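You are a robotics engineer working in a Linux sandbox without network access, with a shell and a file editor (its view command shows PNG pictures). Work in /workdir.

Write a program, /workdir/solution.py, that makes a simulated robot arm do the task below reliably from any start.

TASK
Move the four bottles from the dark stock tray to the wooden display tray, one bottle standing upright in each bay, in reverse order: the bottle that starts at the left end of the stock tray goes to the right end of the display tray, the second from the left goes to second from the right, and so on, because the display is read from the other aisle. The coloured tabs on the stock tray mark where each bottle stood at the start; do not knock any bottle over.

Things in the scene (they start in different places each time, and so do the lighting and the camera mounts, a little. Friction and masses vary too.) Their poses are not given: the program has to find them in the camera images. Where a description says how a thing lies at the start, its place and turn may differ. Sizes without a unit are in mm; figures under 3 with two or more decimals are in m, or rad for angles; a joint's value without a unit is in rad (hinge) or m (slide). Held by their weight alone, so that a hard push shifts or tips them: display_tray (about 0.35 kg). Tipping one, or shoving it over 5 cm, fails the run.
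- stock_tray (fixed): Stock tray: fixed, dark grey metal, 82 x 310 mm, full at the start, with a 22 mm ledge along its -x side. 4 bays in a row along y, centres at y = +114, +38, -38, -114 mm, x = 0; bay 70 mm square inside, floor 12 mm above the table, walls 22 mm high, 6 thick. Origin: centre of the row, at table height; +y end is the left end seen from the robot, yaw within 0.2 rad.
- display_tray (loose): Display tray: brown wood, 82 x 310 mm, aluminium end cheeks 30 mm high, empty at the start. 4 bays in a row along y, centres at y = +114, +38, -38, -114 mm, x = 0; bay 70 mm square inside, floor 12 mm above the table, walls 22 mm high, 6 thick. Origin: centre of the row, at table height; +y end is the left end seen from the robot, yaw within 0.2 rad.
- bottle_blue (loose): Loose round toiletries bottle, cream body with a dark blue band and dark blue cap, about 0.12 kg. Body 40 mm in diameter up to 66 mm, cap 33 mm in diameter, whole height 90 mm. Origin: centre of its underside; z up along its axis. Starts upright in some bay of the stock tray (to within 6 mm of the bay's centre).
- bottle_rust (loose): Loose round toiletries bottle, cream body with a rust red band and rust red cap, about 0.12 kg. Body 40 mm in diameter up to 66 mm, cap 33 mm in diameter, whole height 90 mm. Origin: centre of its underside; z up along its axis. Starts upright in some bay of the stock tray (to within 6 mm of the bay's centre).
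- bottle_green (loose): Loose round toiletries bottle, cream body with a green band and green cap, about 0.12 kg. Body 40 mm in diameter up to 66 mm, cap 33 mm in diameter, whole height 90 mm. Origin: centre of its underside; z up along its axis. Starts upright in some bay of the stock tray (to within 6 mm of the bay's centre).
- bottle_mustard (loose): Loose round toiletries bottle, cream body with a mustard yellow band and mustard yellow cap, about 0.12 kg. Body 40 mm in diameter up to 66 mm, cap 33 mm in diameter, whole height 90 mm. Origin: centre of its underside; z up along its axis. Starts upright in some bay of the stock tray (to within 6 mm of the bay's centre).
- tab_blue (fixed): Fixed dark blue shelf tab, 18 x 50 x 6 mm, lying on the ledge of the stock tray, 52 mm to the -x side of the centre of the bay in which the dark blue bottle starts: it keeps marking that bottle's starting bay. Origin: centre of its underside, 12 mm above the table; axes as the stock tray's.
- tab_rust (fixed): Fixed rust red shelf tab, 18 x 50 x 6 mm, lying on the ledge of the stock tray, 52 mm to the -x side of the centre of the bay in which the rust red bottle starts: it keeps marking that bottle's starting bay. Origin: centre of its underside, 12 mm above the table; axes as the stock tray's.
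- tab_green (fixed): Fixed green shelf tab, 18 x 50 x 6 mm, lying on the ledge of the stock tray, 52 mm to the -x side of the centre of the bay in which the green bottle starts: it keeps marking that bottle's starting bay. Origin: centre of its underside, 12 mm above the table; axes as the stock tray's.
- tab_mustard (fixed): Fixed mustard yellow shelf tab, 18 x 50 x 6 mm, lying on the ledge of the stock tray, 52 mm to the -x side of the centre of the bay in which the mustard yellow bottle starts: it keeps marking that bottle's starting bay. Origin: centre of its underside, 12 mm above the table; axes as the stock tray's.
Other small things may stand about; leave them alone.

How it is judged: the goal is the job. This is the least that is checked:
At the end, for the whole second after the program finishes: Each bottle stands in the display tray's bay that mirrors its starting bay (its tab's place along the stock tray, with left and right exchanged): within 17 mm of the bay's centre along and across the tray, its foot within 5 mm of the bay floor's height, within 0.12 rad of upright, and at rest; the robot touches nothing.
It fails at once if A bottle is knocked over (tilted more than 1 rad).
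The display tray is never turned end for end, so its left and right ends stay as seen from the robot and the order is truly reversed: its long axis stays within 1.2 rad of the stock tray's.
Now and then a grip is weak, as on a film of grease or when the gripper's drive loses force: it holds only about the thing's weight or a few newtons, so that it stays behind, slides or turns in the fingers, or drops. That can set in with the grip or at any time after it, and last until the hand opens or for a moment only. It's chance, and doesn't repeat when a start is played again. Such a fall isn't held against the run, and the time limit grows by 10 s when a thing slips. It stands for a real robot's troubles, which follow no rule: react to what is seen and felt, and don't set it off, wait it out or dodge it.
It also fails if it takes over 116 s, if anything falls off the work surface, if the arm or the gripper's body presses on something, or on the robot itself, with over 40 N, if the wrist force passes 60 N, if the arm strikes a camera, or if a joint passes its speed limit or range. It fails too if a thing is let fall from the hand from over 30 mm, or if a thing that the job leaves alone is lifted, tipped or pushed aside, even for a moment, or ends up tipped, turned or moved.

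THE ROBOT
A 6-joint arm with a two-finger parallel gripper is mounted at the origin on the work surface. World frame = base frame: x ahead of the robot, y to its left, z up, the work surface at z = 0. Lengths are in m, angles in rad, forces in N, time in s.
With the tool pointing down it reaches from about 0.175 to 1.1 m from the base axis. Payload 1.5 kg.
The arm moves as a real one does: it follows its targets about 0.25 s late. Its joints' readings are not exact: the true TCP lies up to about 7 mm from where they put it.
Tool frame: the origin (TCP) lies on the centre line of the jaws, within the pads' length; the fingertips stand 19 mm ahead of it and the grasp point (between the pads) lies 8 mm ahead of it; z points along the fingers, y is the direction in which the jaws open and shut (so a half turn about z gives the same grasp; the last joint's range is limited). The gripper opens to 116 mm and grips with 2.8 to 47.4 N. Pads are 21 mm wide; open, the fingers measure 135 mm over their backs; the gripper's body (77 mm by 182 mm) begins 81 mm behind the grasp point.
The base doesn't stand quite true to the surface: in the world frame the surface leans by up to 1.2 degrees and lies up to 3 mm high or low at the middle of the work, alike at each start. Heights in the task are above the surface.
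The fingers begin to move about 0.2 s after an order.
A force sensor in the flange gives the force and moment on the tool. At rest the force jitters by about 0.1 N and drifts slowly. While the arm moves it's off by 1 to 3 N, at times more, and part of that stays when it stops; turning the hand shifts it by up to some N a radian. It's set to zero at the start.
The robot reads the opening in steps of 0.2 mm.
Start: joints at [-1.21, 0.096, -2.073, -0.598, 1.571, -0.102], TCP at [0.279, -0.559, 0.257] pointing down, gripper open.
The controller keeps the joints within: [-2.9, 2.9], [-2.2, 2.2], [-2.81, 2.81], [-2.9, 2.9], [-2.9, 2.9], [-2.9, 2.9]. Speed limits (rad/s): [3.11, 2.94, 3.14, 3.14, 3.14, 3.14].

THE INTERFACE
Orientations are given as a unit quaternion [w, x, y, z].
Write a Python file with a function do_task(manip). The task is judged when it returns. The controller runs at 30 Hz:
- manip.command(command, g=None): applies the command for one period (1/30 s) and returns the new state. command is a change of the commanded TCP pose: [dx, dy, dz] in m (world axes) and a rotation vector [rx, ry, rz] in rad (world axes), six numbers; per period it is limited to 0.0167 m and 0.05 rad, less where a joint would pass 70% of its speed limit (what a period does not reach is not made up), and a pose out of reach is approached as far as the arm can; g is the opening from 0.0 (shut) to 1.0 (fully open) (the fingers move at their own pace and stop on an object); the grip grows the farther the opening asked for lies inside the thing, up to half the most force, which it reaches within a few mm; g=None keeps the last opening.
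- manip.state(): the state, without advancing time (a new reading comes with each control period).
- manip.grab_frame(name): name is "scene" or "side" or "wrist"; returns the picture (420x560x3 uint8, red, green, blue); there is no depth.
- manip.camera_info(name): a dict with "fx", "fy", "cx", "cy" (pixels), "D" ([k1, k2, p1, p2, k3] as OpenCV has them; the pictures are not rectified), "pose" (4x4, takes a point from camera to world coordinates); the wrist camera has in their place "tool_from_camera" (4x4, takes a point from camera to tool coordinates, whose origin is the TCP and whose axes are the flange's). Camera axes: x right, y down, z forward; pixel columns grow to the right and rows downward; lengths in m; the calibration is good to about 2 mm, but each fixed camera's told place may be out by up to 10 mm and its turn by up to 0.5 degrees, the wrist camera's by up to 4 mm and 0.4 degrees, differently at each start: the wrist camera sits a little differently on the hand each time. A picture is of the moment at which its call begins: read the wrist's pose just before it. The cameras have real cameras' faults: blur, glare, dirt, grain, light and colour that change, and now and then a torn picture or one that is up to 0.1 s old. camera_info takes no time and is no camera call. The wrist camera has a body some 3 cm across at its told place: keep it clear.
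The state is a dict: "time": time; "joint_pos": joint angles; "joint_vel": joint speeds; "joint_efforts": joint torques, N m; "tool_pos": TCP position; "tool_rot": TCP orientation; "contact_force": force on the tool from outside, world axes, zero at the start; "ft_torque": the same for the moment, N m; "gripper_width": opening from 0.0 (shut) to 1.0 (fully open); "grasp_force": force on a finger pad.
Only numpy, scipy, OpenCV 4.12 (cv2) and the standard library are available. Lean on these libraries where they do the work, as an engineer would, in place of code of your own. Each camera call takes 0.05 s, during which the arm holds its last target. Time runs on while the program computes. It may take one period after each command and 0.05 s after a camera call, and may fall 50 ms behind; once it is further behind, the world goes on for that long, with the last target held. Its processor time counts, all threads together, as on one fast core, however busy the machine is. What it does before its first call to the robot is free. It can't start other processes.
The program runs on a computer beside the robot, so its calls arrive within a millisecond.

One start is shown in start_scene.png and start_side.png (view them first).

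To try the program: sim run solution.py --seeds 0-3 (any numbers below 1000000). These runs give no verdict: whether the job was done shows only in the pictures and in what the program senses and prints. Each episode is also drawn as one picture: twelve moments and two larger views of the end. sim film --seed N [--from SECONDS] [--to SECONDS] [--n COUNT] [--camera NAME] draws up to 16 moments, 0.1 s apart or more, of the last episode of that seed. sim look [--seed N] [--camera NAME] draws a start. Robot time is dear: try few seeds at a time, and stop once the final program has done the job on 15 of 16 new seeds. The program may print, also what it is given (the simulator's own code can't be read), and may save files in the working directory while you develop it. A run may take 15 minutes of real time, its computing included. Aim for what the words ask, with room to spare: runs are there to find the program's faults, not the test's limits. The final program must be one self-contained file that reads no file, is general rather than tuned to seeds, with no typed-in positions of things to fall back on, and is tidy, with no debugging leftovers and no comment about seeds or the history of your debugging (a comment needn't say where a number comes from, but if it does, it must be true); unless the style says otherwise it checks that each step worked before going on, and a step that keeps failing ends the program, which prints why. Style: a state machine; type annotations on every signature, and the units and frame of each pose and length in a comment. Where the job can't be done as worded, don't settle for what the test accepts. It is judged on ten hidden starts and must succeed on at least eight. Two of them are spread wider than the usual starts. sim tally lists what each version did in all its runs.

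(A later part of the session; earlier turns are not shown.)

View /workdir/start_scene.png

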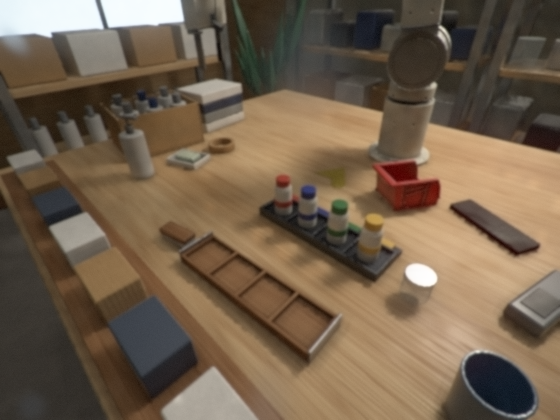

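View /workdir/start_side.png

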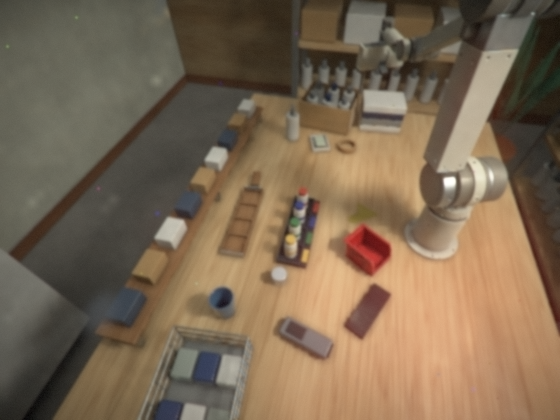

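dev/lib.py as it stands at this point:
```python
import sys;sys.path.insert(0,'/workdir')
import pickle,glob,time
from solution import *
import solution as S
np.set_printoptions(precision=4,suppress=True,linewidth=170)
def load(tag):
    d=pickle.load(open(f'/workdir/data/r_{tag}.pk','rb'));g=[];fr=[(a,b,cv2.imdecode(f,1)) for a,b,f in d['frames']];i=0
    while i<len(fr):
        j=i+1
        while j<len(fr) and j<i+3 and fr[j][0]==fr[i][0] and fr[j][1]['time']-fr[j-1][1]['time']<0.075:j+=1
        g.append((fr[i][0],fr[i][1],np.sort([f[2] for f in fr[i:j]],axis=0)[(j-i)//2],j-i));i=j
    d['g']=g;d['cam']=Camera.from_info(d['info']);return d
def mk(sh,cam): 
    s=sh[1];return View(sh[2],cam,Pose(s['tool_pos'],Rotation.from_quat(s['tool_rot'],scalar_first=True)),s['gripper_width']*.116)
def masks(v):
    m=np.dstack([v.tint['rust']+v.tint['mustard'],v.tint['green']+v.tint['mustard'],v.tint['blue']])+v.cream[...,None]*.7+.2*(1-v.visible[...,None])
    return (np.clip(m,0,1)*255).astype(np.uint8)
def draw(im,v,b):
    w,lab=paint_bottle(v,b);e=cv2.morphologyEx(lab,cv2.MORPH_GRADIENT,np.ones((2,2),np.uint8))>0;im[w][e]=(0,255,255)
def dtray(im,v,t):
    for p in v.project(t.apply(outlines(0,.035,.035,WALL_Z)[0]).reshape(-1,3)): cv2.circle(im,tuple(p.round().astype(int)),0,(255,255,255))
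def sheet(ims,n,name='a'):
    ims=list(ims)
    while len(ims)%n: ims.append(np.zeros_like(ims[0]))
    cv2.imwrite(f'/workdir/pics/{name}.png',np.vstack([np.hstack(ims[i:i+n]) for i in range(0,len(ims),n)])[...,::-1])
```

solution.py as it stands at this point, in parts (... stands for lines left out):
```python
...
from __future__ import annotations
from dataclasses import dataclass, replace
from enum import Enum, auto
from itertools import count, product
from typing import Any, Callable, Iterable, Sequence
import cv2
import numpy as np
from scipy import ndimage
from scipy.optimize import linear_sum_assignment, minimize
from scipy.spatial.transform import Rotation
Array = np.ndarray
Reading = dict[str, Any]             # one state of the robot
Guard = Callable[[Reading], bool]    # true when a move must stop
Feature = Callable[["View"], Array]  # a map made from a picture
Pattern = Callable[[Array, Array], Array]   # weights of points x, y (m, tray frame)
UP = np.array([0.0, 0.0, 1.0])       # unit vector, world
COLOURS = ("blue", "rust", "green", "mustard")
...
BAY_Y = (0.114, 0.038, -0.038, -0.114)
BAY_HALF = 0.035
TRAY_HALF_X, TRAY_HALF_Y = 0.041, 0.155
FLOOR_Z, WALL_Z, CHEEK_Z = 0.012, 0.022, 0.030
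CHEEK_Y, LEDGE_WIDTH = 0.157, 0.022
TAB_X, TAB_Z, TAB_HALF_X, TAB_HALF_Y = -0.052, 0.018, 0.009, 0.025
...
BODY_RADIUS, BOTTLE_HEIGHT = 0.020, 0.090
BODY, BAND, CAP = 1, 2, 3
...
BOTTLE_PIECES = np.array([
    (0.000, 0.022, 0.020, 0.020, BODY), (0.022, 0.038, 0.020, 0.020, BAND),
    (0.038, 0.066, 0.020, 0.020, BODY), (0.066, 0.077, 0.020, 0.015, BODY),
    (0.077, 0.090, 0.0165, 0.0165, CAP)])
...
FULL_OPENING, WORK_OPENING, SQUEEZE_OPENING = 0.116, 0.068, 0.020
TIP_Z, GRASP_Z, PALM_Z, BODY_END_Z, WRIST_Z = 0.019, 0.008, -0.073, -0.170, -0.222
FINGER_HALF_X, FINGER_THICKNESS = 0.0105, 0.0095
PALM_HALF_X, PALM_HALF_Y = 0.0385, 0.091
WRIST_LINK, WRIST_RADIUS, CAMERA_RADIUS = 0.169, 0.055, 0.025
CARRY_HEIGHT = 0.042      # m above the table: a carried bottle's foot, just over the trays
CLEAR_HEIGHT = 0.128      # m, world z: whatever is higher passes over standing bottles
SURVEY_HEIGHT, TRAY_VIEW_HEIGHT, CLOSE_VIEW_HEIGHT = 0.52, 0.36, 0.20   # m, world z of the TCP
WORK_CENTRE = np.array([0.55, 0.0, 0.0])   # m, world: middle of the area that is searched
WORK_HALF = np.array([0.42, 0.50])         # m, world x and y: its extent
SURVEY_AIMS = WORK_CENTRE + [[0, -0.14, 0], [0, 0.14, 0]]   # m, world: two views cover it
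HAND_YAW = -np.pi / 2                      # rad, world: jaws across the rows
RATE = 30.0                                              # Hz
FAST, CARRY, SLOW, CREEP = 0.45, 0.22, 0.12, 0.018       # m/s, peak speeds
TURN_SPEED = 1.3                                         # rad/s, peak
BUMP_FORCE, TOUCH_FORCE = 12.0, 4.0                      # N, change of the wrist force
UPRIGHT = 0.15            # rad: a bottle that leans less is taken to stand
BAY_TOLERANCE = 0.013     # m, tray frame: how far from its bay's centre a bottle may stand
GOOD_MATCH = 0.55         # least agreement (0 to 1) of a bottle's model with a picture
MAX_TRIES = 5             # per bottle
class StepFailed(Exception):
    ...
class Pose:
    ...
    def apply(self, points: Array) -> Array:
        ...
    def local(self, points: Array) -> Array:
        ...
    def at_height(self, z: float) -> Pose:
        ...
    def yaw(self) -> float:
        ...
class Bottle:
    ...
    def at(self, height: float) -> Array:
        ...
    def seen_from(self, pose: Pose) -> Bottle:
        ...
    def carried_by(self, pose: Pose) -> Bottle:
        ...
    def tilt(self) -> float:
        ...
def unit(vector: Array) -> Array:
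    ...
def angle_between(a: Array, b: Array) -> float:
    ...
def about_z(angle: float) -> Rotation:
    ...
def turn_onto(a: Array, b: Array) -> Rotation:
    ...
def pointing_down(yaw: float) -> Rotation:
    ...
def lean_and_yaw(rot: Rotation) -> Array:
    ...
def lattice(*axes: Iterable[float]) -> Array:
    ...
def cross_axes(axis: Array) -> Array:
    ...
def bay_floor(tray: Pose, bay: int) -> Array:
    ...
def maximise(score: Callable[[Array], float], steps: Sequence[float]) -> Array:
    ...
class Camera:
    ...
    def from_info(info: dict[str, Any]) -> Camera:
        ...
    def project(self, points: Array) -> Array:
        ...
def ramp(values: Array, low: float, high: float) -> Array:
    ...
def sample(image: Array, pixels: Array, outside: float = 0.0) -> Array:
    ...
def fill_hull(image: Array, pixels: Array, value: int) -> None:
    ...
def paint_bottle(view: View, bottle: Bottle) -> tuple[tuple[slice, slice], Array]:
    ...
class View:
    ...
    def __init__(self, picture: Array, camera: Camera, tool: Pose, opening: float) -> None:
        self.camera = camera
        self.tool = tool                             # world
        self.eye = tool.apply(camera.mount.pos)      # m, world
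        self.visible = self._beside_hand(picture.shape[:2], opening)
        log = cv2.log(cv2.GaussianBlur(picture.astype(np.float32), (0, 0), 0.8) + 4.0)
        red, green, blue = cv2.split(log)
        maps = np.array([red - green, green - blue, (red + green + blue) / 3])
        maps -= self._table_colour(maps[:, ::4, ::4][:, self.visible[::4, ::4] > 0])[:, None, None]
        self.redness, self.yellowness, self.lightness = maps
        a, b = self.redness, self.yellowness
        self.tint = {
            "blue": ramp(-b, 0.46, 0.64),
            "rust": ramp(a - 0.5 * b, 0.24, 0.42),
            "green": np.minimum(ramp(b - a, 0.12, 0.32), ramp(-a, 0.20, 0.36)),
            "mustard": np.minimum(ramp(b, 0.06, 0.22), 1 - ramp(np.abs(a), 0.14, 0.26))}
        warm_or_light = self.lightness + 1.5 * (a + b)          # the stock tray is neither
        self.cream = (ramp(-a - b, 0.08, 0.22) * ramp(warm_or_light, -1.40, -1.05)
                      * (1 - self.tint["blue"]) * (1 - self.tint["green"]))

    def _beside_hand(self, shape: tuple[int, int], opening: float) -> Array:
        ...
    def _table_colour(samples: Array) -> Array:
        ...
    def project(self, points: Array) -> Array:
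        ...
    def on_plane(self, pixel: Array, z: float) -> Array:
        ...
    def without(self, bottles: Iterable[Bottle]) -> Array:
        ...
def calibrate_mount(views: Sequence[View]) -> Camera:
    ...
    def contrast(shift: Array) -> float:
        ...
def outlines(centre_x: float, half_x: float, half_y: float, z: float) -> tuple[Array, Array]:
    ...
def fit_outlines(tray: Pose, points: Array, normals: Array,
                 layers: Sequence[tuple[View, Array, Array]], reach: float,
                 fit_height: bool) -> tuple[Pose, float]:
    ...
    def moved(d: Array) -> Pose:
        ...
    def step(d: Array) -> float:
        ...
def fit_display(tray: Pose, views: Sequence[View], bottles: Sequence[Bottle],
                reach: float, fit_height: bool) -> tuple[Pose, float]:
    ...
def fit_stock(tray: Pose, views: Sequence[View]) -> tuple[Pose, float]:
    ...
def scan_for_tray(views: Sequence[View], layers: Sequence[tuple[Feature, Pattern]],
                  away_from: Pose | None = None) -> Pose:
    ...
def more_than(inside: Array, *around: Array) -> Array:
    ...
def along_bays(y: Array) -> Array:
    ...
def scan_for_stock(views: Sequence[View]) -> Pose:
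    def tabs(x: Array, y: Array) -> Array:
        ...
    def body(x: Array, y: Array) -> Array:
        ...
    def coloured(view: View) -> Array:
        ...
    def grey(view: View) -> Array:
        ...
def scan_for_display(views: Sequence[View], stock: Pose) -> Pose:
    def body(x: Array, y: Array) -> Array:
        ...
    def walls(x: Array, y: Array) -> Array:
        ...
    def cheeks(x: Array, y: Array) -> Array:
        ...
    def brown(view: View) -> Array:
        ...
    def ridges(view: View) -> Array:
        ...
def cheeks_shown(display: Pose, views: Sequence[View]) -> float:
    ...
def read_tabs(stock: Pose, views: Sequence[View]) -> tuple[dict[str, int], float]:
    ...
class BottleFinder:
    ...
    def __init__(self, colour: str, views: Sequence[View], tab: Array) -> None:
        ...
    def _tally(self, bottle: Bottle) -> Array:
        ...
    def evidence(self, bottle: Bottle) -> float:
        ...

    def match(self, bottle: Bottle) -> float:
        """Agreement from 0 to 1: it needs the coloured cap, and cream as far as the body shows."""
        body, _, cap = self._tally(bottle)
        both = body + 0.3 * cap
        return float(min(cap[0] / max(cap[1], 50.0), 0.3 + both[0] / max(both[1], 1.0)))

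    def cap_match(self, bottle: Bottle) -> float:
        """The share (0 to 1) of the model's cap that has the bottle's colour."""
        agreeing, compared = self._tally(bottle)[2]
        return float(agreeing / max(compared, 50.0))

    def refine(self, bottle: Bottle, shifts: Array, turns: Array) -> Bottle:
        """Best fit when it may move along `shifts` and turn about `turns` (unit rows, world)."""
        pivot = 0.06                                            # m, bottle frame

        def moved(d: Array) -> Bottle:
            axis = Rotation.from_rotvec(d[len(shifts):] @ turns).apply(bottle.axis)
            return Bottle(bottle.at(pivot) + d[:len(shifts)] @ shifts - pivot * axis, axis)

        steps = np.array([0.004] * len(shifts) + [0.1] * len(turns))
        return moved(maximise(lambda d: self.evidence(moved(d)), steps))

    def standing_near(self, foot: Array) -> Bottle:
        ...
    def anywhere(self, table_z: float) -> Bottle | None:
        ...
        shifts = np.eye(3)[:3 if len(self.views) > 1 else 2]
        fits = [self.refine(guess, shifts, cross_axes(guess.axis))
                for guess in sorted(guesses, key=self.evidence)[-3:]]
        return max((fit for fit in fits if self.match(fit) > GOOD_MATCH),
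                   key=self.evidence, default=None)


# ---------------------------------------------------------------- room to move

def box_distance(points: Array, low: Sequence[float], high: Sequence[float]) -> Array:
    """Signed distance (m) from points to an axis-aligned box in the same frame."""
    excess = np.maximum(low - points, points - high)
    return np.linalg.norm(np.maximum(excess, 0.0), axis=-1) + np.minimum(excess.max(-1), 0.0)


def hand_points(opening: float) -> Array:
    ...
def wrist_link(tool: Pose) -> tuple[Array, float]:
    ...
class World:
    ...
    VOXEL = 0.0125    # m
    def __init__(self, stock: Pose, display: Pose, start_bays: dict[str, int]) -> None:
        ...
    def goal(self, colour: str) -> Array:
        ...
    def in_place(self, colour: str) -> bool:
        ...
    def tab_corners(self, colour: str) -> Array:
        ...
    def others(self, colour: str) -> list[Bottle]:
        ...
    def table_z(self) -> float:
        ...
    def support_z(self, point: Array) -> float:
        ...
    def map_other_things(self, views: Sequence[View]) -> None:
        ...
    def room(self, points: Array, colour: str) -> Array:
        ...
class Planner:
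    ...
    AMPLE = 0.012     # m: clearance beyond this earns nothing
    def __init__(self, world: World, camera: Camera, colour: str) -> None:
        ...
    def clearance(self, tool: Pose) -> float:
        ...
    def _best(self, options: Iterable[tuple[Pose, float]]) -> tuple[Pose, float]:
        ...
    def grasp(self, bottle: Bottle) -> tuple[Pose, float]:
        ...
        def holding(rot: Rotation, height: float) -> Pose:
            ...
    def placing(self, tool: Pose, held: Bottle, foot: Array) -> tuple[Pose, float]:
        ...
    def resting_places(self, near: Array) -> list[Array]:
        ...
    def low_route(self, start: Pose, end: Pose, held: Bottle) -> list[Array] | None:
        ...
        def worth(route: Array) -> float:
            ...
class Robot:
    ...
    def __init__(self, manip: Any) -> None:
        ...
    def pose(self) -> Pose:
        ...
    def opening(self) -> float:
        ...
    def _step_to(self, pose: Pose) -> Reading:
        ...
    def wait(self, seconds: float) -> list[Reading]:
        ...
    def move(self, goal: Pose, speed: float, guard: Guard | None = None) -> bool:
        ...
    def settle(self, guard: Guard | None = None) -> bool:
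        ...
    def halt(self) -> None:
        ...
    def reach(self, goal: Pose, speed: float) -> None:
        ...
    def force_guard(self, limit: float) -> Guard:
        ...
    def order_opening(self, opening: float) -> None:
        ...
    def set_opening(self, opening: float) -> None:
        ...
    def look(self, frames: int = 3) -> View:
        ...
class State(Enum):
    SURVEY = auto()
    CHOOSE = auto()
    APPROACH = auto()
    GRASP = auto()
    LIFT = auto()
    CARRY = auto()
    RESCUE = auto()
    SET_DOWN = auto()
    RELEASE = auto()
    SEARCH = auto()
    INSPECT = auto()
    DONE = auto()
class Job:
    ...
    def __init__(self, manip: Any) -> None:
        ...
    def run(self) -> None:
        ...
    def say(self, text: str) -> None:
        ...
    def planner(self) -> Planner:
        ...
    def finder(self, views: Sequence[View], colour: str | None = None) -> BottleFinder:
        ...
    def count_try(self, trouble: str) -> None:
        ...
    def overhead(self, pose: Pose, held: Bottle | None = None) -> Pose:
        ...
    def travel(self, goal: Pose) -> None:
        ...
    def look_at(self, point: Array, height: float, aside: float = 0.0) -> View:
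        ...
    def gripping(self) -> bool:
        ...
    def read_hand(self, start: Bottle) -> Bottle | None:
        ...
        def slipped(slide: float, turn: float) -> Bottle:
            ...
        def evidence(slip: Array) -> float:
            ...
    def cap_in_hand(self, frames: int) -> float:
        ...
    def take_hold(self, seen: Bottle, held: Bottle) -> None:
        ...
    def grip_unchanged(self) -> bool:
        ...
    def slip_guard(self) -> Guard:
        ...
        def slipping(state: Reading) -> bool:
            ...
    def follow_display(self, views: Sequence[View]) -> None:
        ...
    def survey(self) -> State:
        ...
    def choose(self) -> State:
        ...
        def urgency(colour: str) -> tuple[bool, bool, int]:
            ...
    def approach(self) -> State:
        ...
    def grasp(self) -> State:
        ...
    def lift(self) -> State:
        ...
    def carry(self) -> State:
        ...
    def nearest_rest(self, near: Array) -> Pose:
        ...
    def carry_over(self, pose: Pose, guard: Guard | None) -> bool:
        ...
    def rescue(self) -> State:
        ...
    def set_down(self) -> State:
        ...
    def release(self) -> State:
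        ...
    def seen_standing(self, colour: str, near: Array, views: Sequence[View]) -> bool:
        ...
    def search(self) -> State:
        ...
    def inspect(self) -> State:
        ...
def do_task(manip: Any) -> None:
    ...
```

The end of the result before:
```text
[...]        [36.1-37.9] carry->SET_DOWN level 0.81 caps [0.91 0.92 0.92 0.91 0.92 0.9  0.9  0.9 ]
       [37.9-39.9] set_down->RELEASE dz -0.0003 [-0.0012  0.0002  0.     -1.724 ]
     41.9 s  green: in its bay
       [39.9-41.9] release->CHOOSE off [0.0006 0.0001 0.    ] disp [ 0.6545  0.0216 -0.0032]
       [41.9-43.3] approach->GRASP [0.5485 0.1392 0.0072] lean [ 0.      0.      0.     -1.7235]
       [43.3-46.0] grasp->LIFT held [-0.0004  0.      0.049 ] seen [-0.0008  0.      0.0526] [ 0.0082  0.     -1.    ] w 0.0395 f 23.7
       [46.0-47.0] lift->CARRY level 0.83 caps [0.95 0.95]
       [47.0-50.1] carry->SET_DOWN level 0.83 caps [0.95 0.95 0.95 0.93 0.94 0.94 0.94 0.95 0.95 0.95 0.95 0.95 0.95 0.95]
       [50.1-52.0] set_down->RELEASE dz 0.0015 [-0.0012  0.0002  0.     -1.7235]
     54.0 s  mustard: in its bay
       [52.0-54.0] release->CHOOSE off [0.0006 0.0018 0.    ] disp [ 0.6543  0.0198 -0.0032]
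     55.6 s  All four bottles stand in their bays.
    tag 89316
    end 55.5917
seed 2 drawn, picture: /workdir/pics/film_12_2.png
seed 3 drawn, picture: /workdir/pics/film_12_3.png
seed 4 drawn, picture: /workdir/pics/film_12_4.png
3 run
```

```bash
cd /workdir; cat > dev/t4.py <<'E'
from lib import *
d=load(sys.argv[1]);t0,t1=float(sys.argv[2]),float(sys.argv[3]);step=int(sys.argv[4]) if len(sys.argv)>4 else 1
ims=[]
for x in [x for x in d['g'] if t0<x[1]['time']<t1][::step][:16]:
    im=x[2].copy();cv2.putText(im,f"{x[0]} {x[1]['time']:.1f}",(5,25),0,.9,(255,255,0),2);ims+=[im,masks(mk(x,d['cam']))]
sheet([cv2.resize(i,None,fx=.5,fy=.5,interpolation=cv2.INTER_AREA) for i in ims],8)
E
python3 dev/t4.py 89553 11 34.5 2; sim film --seed 2 --from 14 --to 34 --n 16; python3 - <<'E'
import sys;sys.path.insert(0,'dev')
from lib import *
d=load(89604)
for st,s in d['log']:
    if 52.9<s['time']<54.6: print(st,round(s['time'],2),s['tool_pos'][2].round(4),s['contact_force'].round(1),round(s['gripper_width']*116,1),round(s['grasp_force'],1))
E
```

View /workdir/pics/a.png

View /workdir/pics/film_12_2.png

```text
picture: /workdir/pics/part_1_2.png
set_down 52.93 0.066 [ 0.7 -1.  -1.6] 39.5 23.7
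set_down 52.97 0.0657 [ 0.8 -0.8 -1.2] 39.5 23.7
set_down 53.0 0.0655 [ 0.7 -0.9 -1.5] 39.5 23.7
set_down 53.03 0.0654 [ 0.5 -0.8 -1.7] 39.5 23.7
set_down 53.07 0.0653 [ 0.5 -0.9 -1.7] 39.5 23.7
set_down 53.1 0.0652 [ 0.4 -0.9 -1. ] 39.5 23.7
set_down 53.13 0.0651 [ 0.2 -1.  -1.3] 39.5 23.7
set_down 53.17 0.0651 [ 0.2 -1.  -1.3] 39.5 23.7
set_down 53.2 0.065 [ 0.6 -1.1 -1.6] 39.5 23.7
set_down 53.23 0.065 [ 0.5 -0.9 -1.4] 39.5 23.7
set_down 53.27 0.0649 [ 0.5 -0.9 -1.4] 39.5 23.7
set_down 53.3 0.0649 [ 0.6 -0.9 -1.7] 39.5 23.7
set_down 53.33 0.0648 [ 0.4 -0.8 -1. ] 39.5 23.7
set_down 53.37 0.0646 [ 0.5 -0.8 -1.3] 39.5 23.7
set_down 53.4 0.0645 [ 0.5 -1.1 -1.2] 39.5 23.7
set_down 53.43 0.0643 [ 0.6 -0.9 -1.3] 39.5 23.7
set_down 53.47 0.064 [ 0.4 -0.8 -1.3] 39.5 23.7
set_down 53.5 0.0637 [ 0.4 -0.9 -1.6] 39.5 23.7
set_down 53.53 0.0633 [ 0.6 -0.9 -1.6] 39.5 23.7
set_down 53.57 0.0629 [ 0.9 -1.1 -1.5] 39.5 23.7
set_down 53.6 0.0625 [ 0.8 -1.2 -1.6] 39.5 23.7
set_down 53.63 0.062 [ 0.6 -1.1 -1.4] 39.5 23.7
set_down 53.67 0.0614 [ 0.3 -0.8 -1.4] 39.5 23.7
set_down 53.7 0.0609 [ 0.4 -1.  -1.4] 39.5 23.7
set_down 53.73 0.0603 [ 0.5 -1.2 -1.2] 39.5 23.7
set_down 53.77 0.0599 [-2.3 -1.7  7.6] 39.5 23.7
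set_down 53.8 0.0599 [-3.5  0.6 14.4] 39.5 23.7
release 53.83 0.0599 [-4.8  1.6 19.4] 39.5 23.7
release 53.87 0.0599 [-5.2  1.8 20.7] 39.5 23.7
release 53.9 0.0599 [-4.6  1.3 19.7] 39.5 23.7
release 53.93 0.0599 [-4.9  1.4 19.6] 39.5 23.7
release 53.97 0.0599 [-4.7  1.6 19.6] 39.5 23.7
release 54.0 0.0599 [-4.8  1.5 19.6] 39.5 23.7
release 54.03 0.0596 [-1.3 -0.8 -2. ] 41.0 0.0
release 54.07 0.0597 [ 1.2 -1.3  0.7] 44.1 0.0
release 54.1 0.0595 [ 0.7 -1.1  0.1] 47.7 0.0
release 54.13 0.0592 [ 0.1 -0.7 -0. ] 51.7 0.0
release 54.17 0.0589 [ 0.7 -1.1  0.7] 55.9 0.0
release 54.2 0.0587 [ 0.9 -0.9  0.3] 60.2 0.0
release 54.23 0.0585 [ 0.5 -1.1 -0.1] 64.0 0.0
release 54.27 0.0585 [ 0.6 -1.1 -0.1] 65.9 0.0
release 54.3 0.0585 [ 0.8 -1.2  0. ] 67.1 0.0
release 54.33 0.0587 [ 0.9 -0.7  0.3] 67.4 0.0
release 54.37 0.059 [ 0.9 -0.9  0.3] 67.8 0.0
release 54.4 0.0593 [ 0.4 -1.  -0. ] 67.8 0.0
release 54.43 0.0595 [ 0.7 -0.9 -0.3] 68.0 0.0
release 54.47 0.0598 [ 0.4 -0.7  0.2] 68.0 0.0
release 54.5 0.0599 [ 0.6 -0.8  0.2] 68.0 0.0
release 54.53 0.0601 [ 0.4 -1.1 -0.2] 68.0 0.0
release 54.57 0.0602 [ 0.5 -0.9 -0. ] 68.0 0.0
```

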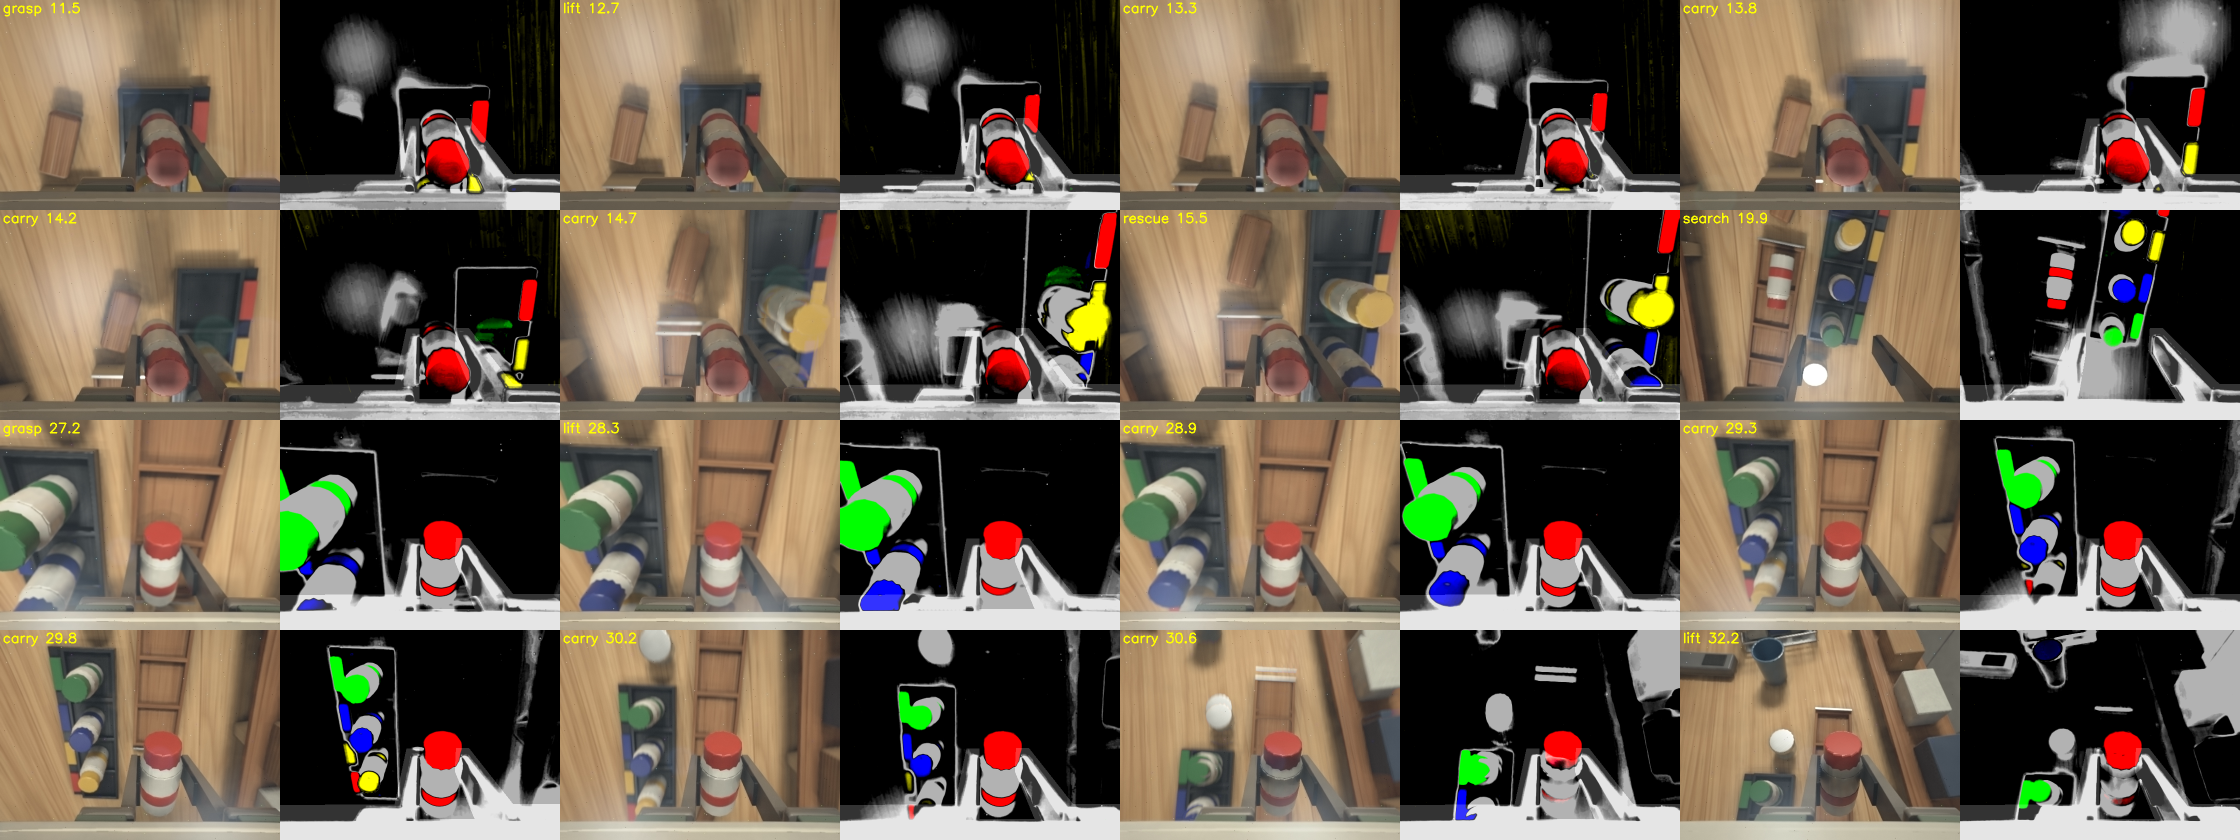

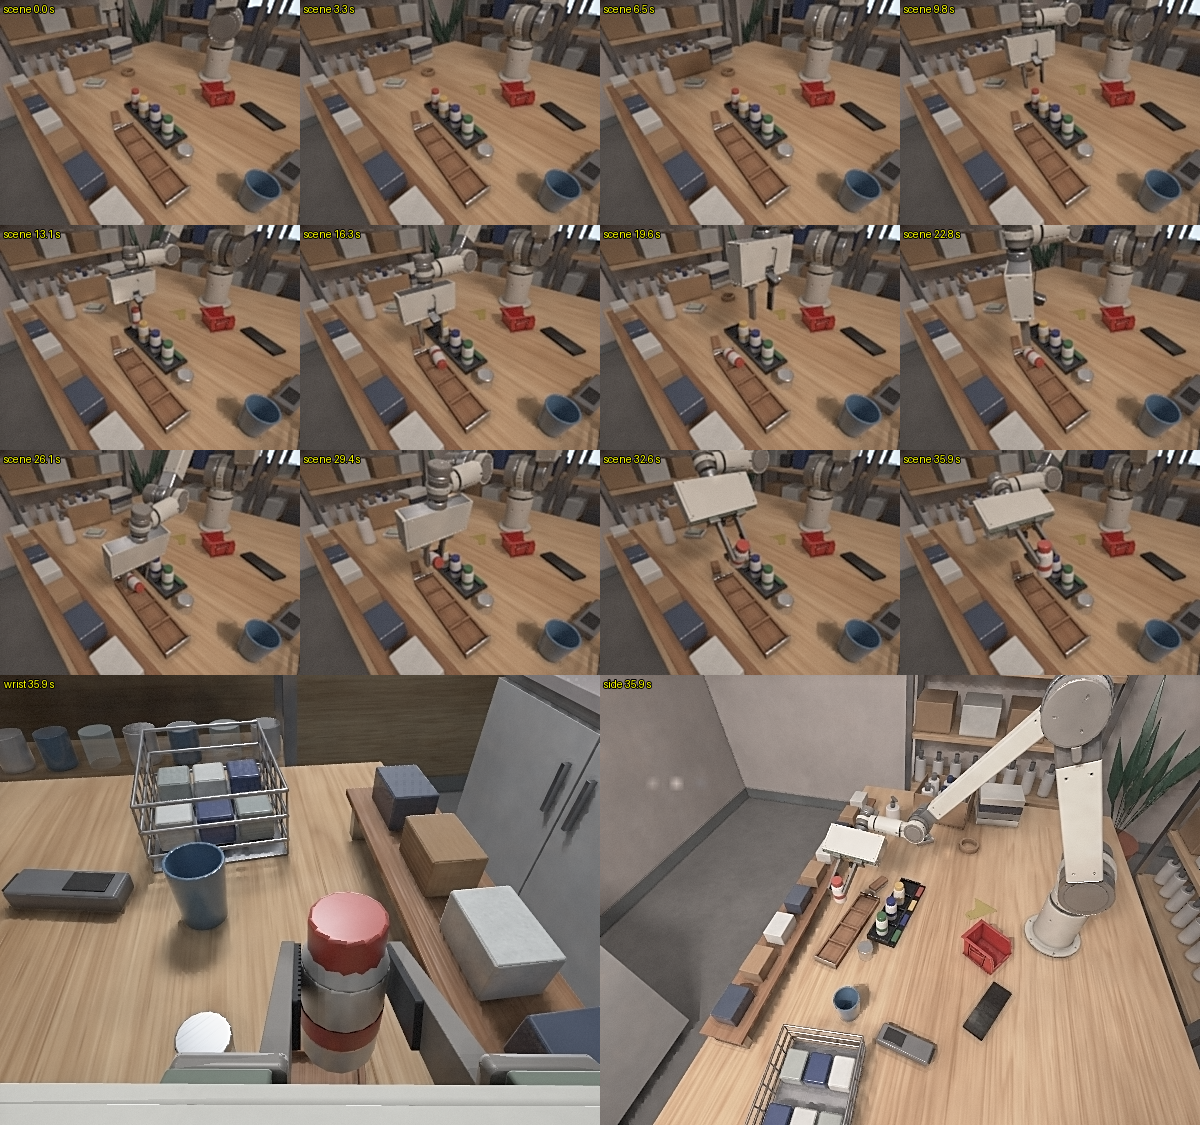

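```bash
cd /workdir; python3 - <<'E'
exec(open('dev/ed.py').read())
rep('''        self.tint = {
            "blue": ramp(-b, 0.46, 0.64),
            "rust": ramp(a - 0.5 * b, 0.24, 0.42),
''','''        self.tint = {
            "blue": ramp(-b, 0.44, 0.60),
            "rust": np.minimum(ramp(a - b, 0.22, 0.36), ramp(a, -0.04, 0.08)),
''')
rep('''                      * (1 - self.tint["blue"]) * (1 - self.tint["green"]))''','''                      * (1 - np.maximum.reduce(list(self.tint.values()))))''')
a=s.index("    def cap_match(");b=s.index("    def refine(")
s=s[:a]+s[b:]
rep('''# ---------------------------------------------------------------- room to move
''','''class Imprint:
    """The look of a held bottle, which keeps its place in the picture unless it slips."""

    REACH = 30        # pixels
    # Weights of redness and yellowness that set each colour off from cream.
    CONTRAST = {"blue": (0.0, -1.0), "rust": (1.0, 0.0), "green": (-1.0, 1.0), "mustard": (0.0, 1.0)}

    def __init__(self, view: View, colour: str, held: Bottle) -> None:
        self.colour = colour
        self.window, labels = paint_bottle(view, held.carried_by(view.tool))
        self.mask = view.visible[self.window] * cv2.erode(
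            np.minimum(labels, 1), np.ones((7, 7), np.uint8), borderValue=0)
        self.pattern = self._relief(view)[self.window]

    def _relief(self, view: View) -> Array:
        """The edges of the colour, without the broad patches that glare makes."""
        red, yellow = self.CONTRAST[self.colour]
        contrast = cv2.GaussianBlur(red * view.redness + yellow * view.yellowness, (0, 0), 1.5)
        return np.tanh(10.0 * (contrast - cv2.GaussianBlur(contrast, (0, 0), 5.0)))

    def offset(self, view: View) -> float:
        """How far (pixels) the bottle has moved up or down the picture; inf if it is gone."""
        rows, columns = self.window
        strip = np.pad(self._relief(view)[:, columns], ((self.REACH, self.REACH), (0, 0)))
        scores = np.nan_to_num(cv2.matchTemplate(strip[rows.start:rows.stop + 2 * self.REACH],
                                                 self.pattern, cv2.TM_CCOEFF_NORMED, mask=self.mask))
        return abs(int(scores.argmax()) - self.REACH) if scores.max() > 0.3 else np.inf


# ---------------------------------------------------------------- room to move
''')
save()
E
cat > dev/t5.py <<'E'
from lib import *
for tag in sys.argv[1:]:
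    d=load(tag);cam=calibrate_mount([mk(x,d['cam']) for x in d['g'][:4]]);last=None
    ev=sorted(d['ev'],key=lambda e:e[1])
    for x in d['g']:
        t=x[1]['time'];col=[e[2] for e in ev if e[1]<=t][-1]
        if x[0]=='grasp' and last!='grasp':
            v=mk(x,cam);held=Bottle(np.array([0,0,.052]),-UP)
            if abs(v.tool.rot.apply(UP)[2])<.98: held=Bottle(np.array([-.0519,0,.0336]),np.array([.9024,0,-.431]))
            I=Imprint(v,col,held);F=BottleFinder(col,[v],np.zeros((3,3)));print('\n',tag,col,round(F.match(held.carried_by(v.tool)),2),end=': ')
        elif x[0] in('lift','carry','rescue'):
            v=mk(x,cam);rows,columns=I.window
            strip = np.pad(I._relief(v)[:, columns], ((30,30), (0, 0)))
            sc=cv2.matchTemplate(strip[rows.start:rows.stop+60],I.pattern, cv2.TM_CCOEFF_NORMED, mask=I.mask)
            print(f'{I.offset(v)}/{sc.max():.2f}/{sc[[22,38]].max():.1f}',end=' ')
        last=x[0]
E
python3 dev/t5.py 89553 89604 89316;python3 dev/t4.py 89553 11 34.5 2
```

View /workdir/pics/a.png

```text

 89553 rust 0.95: 0/0.99/0.0 0/0.98/0.0 0/0.99/0.0 0/0.97/0.0 0/0.98/0.0 0/0.98/0.0 0/0.98/0.0 0/0.97/0.1 0/0.97/0.1 0/0.97/0.1 0/0.97/0.1 
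 89553 rust 1.0: 0/0.99/0.1 0/0.99/0.1 0/1.00/0.1 0/0.99/0.1 0/0.99/0.1 0/0.99/0.1 0/0.98/0.1 0/0.98/0.1 0/0.98/0.1 0/0.94/0.1 0/0.82/0.1 0/0.89/0.2 0/0.87/0.2 0/0.87/0.2 0/0.83/0.2 0/0.77/0.2 0/0.71/0.2 0/0.71/0.2 0/0.71/0.2 
 89604 green 0.93: 0/0.97/0.0 0/0.97/0.0 0/0.95/0.0 0/0.95/0.0 0/0.95/-0.0 0/0.94/0.0 0/0.93/0.1 0/0.92/0.1 0/0.92/0.1 0/0.91/0.0 0/0.91/0.0 0/0.90/-0.0 0/0.90/-0.0 0/0.91/-0.0 
 89604 rust 0.99: 0/0.97/0.0 0/0.97/0.0 0/0.96/0.1 0/0.92/0.1 0/0.90/0.0 0/0.89/0.1 0/0.92/0.1 0/0.95/0.0 0/0.94/0.0 0/0.94/0.0 0/0.93/0.0 
 89604 mustard 0.93: 0/0.97/0.1 0/0.97/0.1 0/0.96/0.1 0/0.96/0.1 0/0.96/0.1 0/0.95/0.1 0/0.95/0.1 0/0.95/0.1 0/0.93/0.1 0/0.92/0.1 0/0.95/0.1 0/0.93/0.1 0/0.93/0.1 
 89604 blue 0.9: 0/0.95/-0.0 0/0.95/-0.0 0/0.94/-0.0 0/0.90/0.0 0/0.80/0.1 0/0.78/0.1 0/0.80/0.1 0/0.78/0.1 0/0.82/0.1 0/0.84/0.1 0/0.87/0.0 0/0.87/0.0 0/0.88/0.0 0/0.89/0.0 0/0.90/0.0 0/0.90/0.0 0/0.90/0.0 
 89316 blue 0.84: 0/0.97/-0.1 0/0.97/-0.1 0/0.96/-0.1 0/0.93/0.0 0/0.91/0.0 0/0.91/0.0 0/0.91/0.1 0/0.91/0.1 1/0.91/0.0 0/0.92/-0.0 0/0.93/-0.0 0/0.92/-0.0 0/0.92/-0.0 0/0.92/0.0 0/0.92/0.0 
 89316 rust 0.99: 0/0.97/0.0 0/0.97/0.0 0/0.97/0.0 0/0.95/0.0 0/0.96/0.0 0/0.95/0.0 0/0.97/0.0 0/0.97/0.0 0/0.97/0.0 
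 89316 green 0.92: 0/0.96/0.0 0/0.95/0.0 0/0.95/0.0 0/0.94/0.0 0/0.92/0.1 0/0.89/0.1 0/0.92/0.1 0/0.92/0.1 0/0.92/0.1 
 89316 mustard 0.95: 0/0.99/-0.0 0/0.99/-0.0 0/0.98/-0.0 0/0.98/-0.0 0/0.97/0.0 0/0.97/-0.0 0/0.97/0.0 0/0.96/-0.0 0/0.96/-0.0 0/0.95/-0.0 0/0.96/-0.0 0/0.96/-0.0 0/0.96/-0.0 0/0.97/-0.0 0/0.97/-0.0
```

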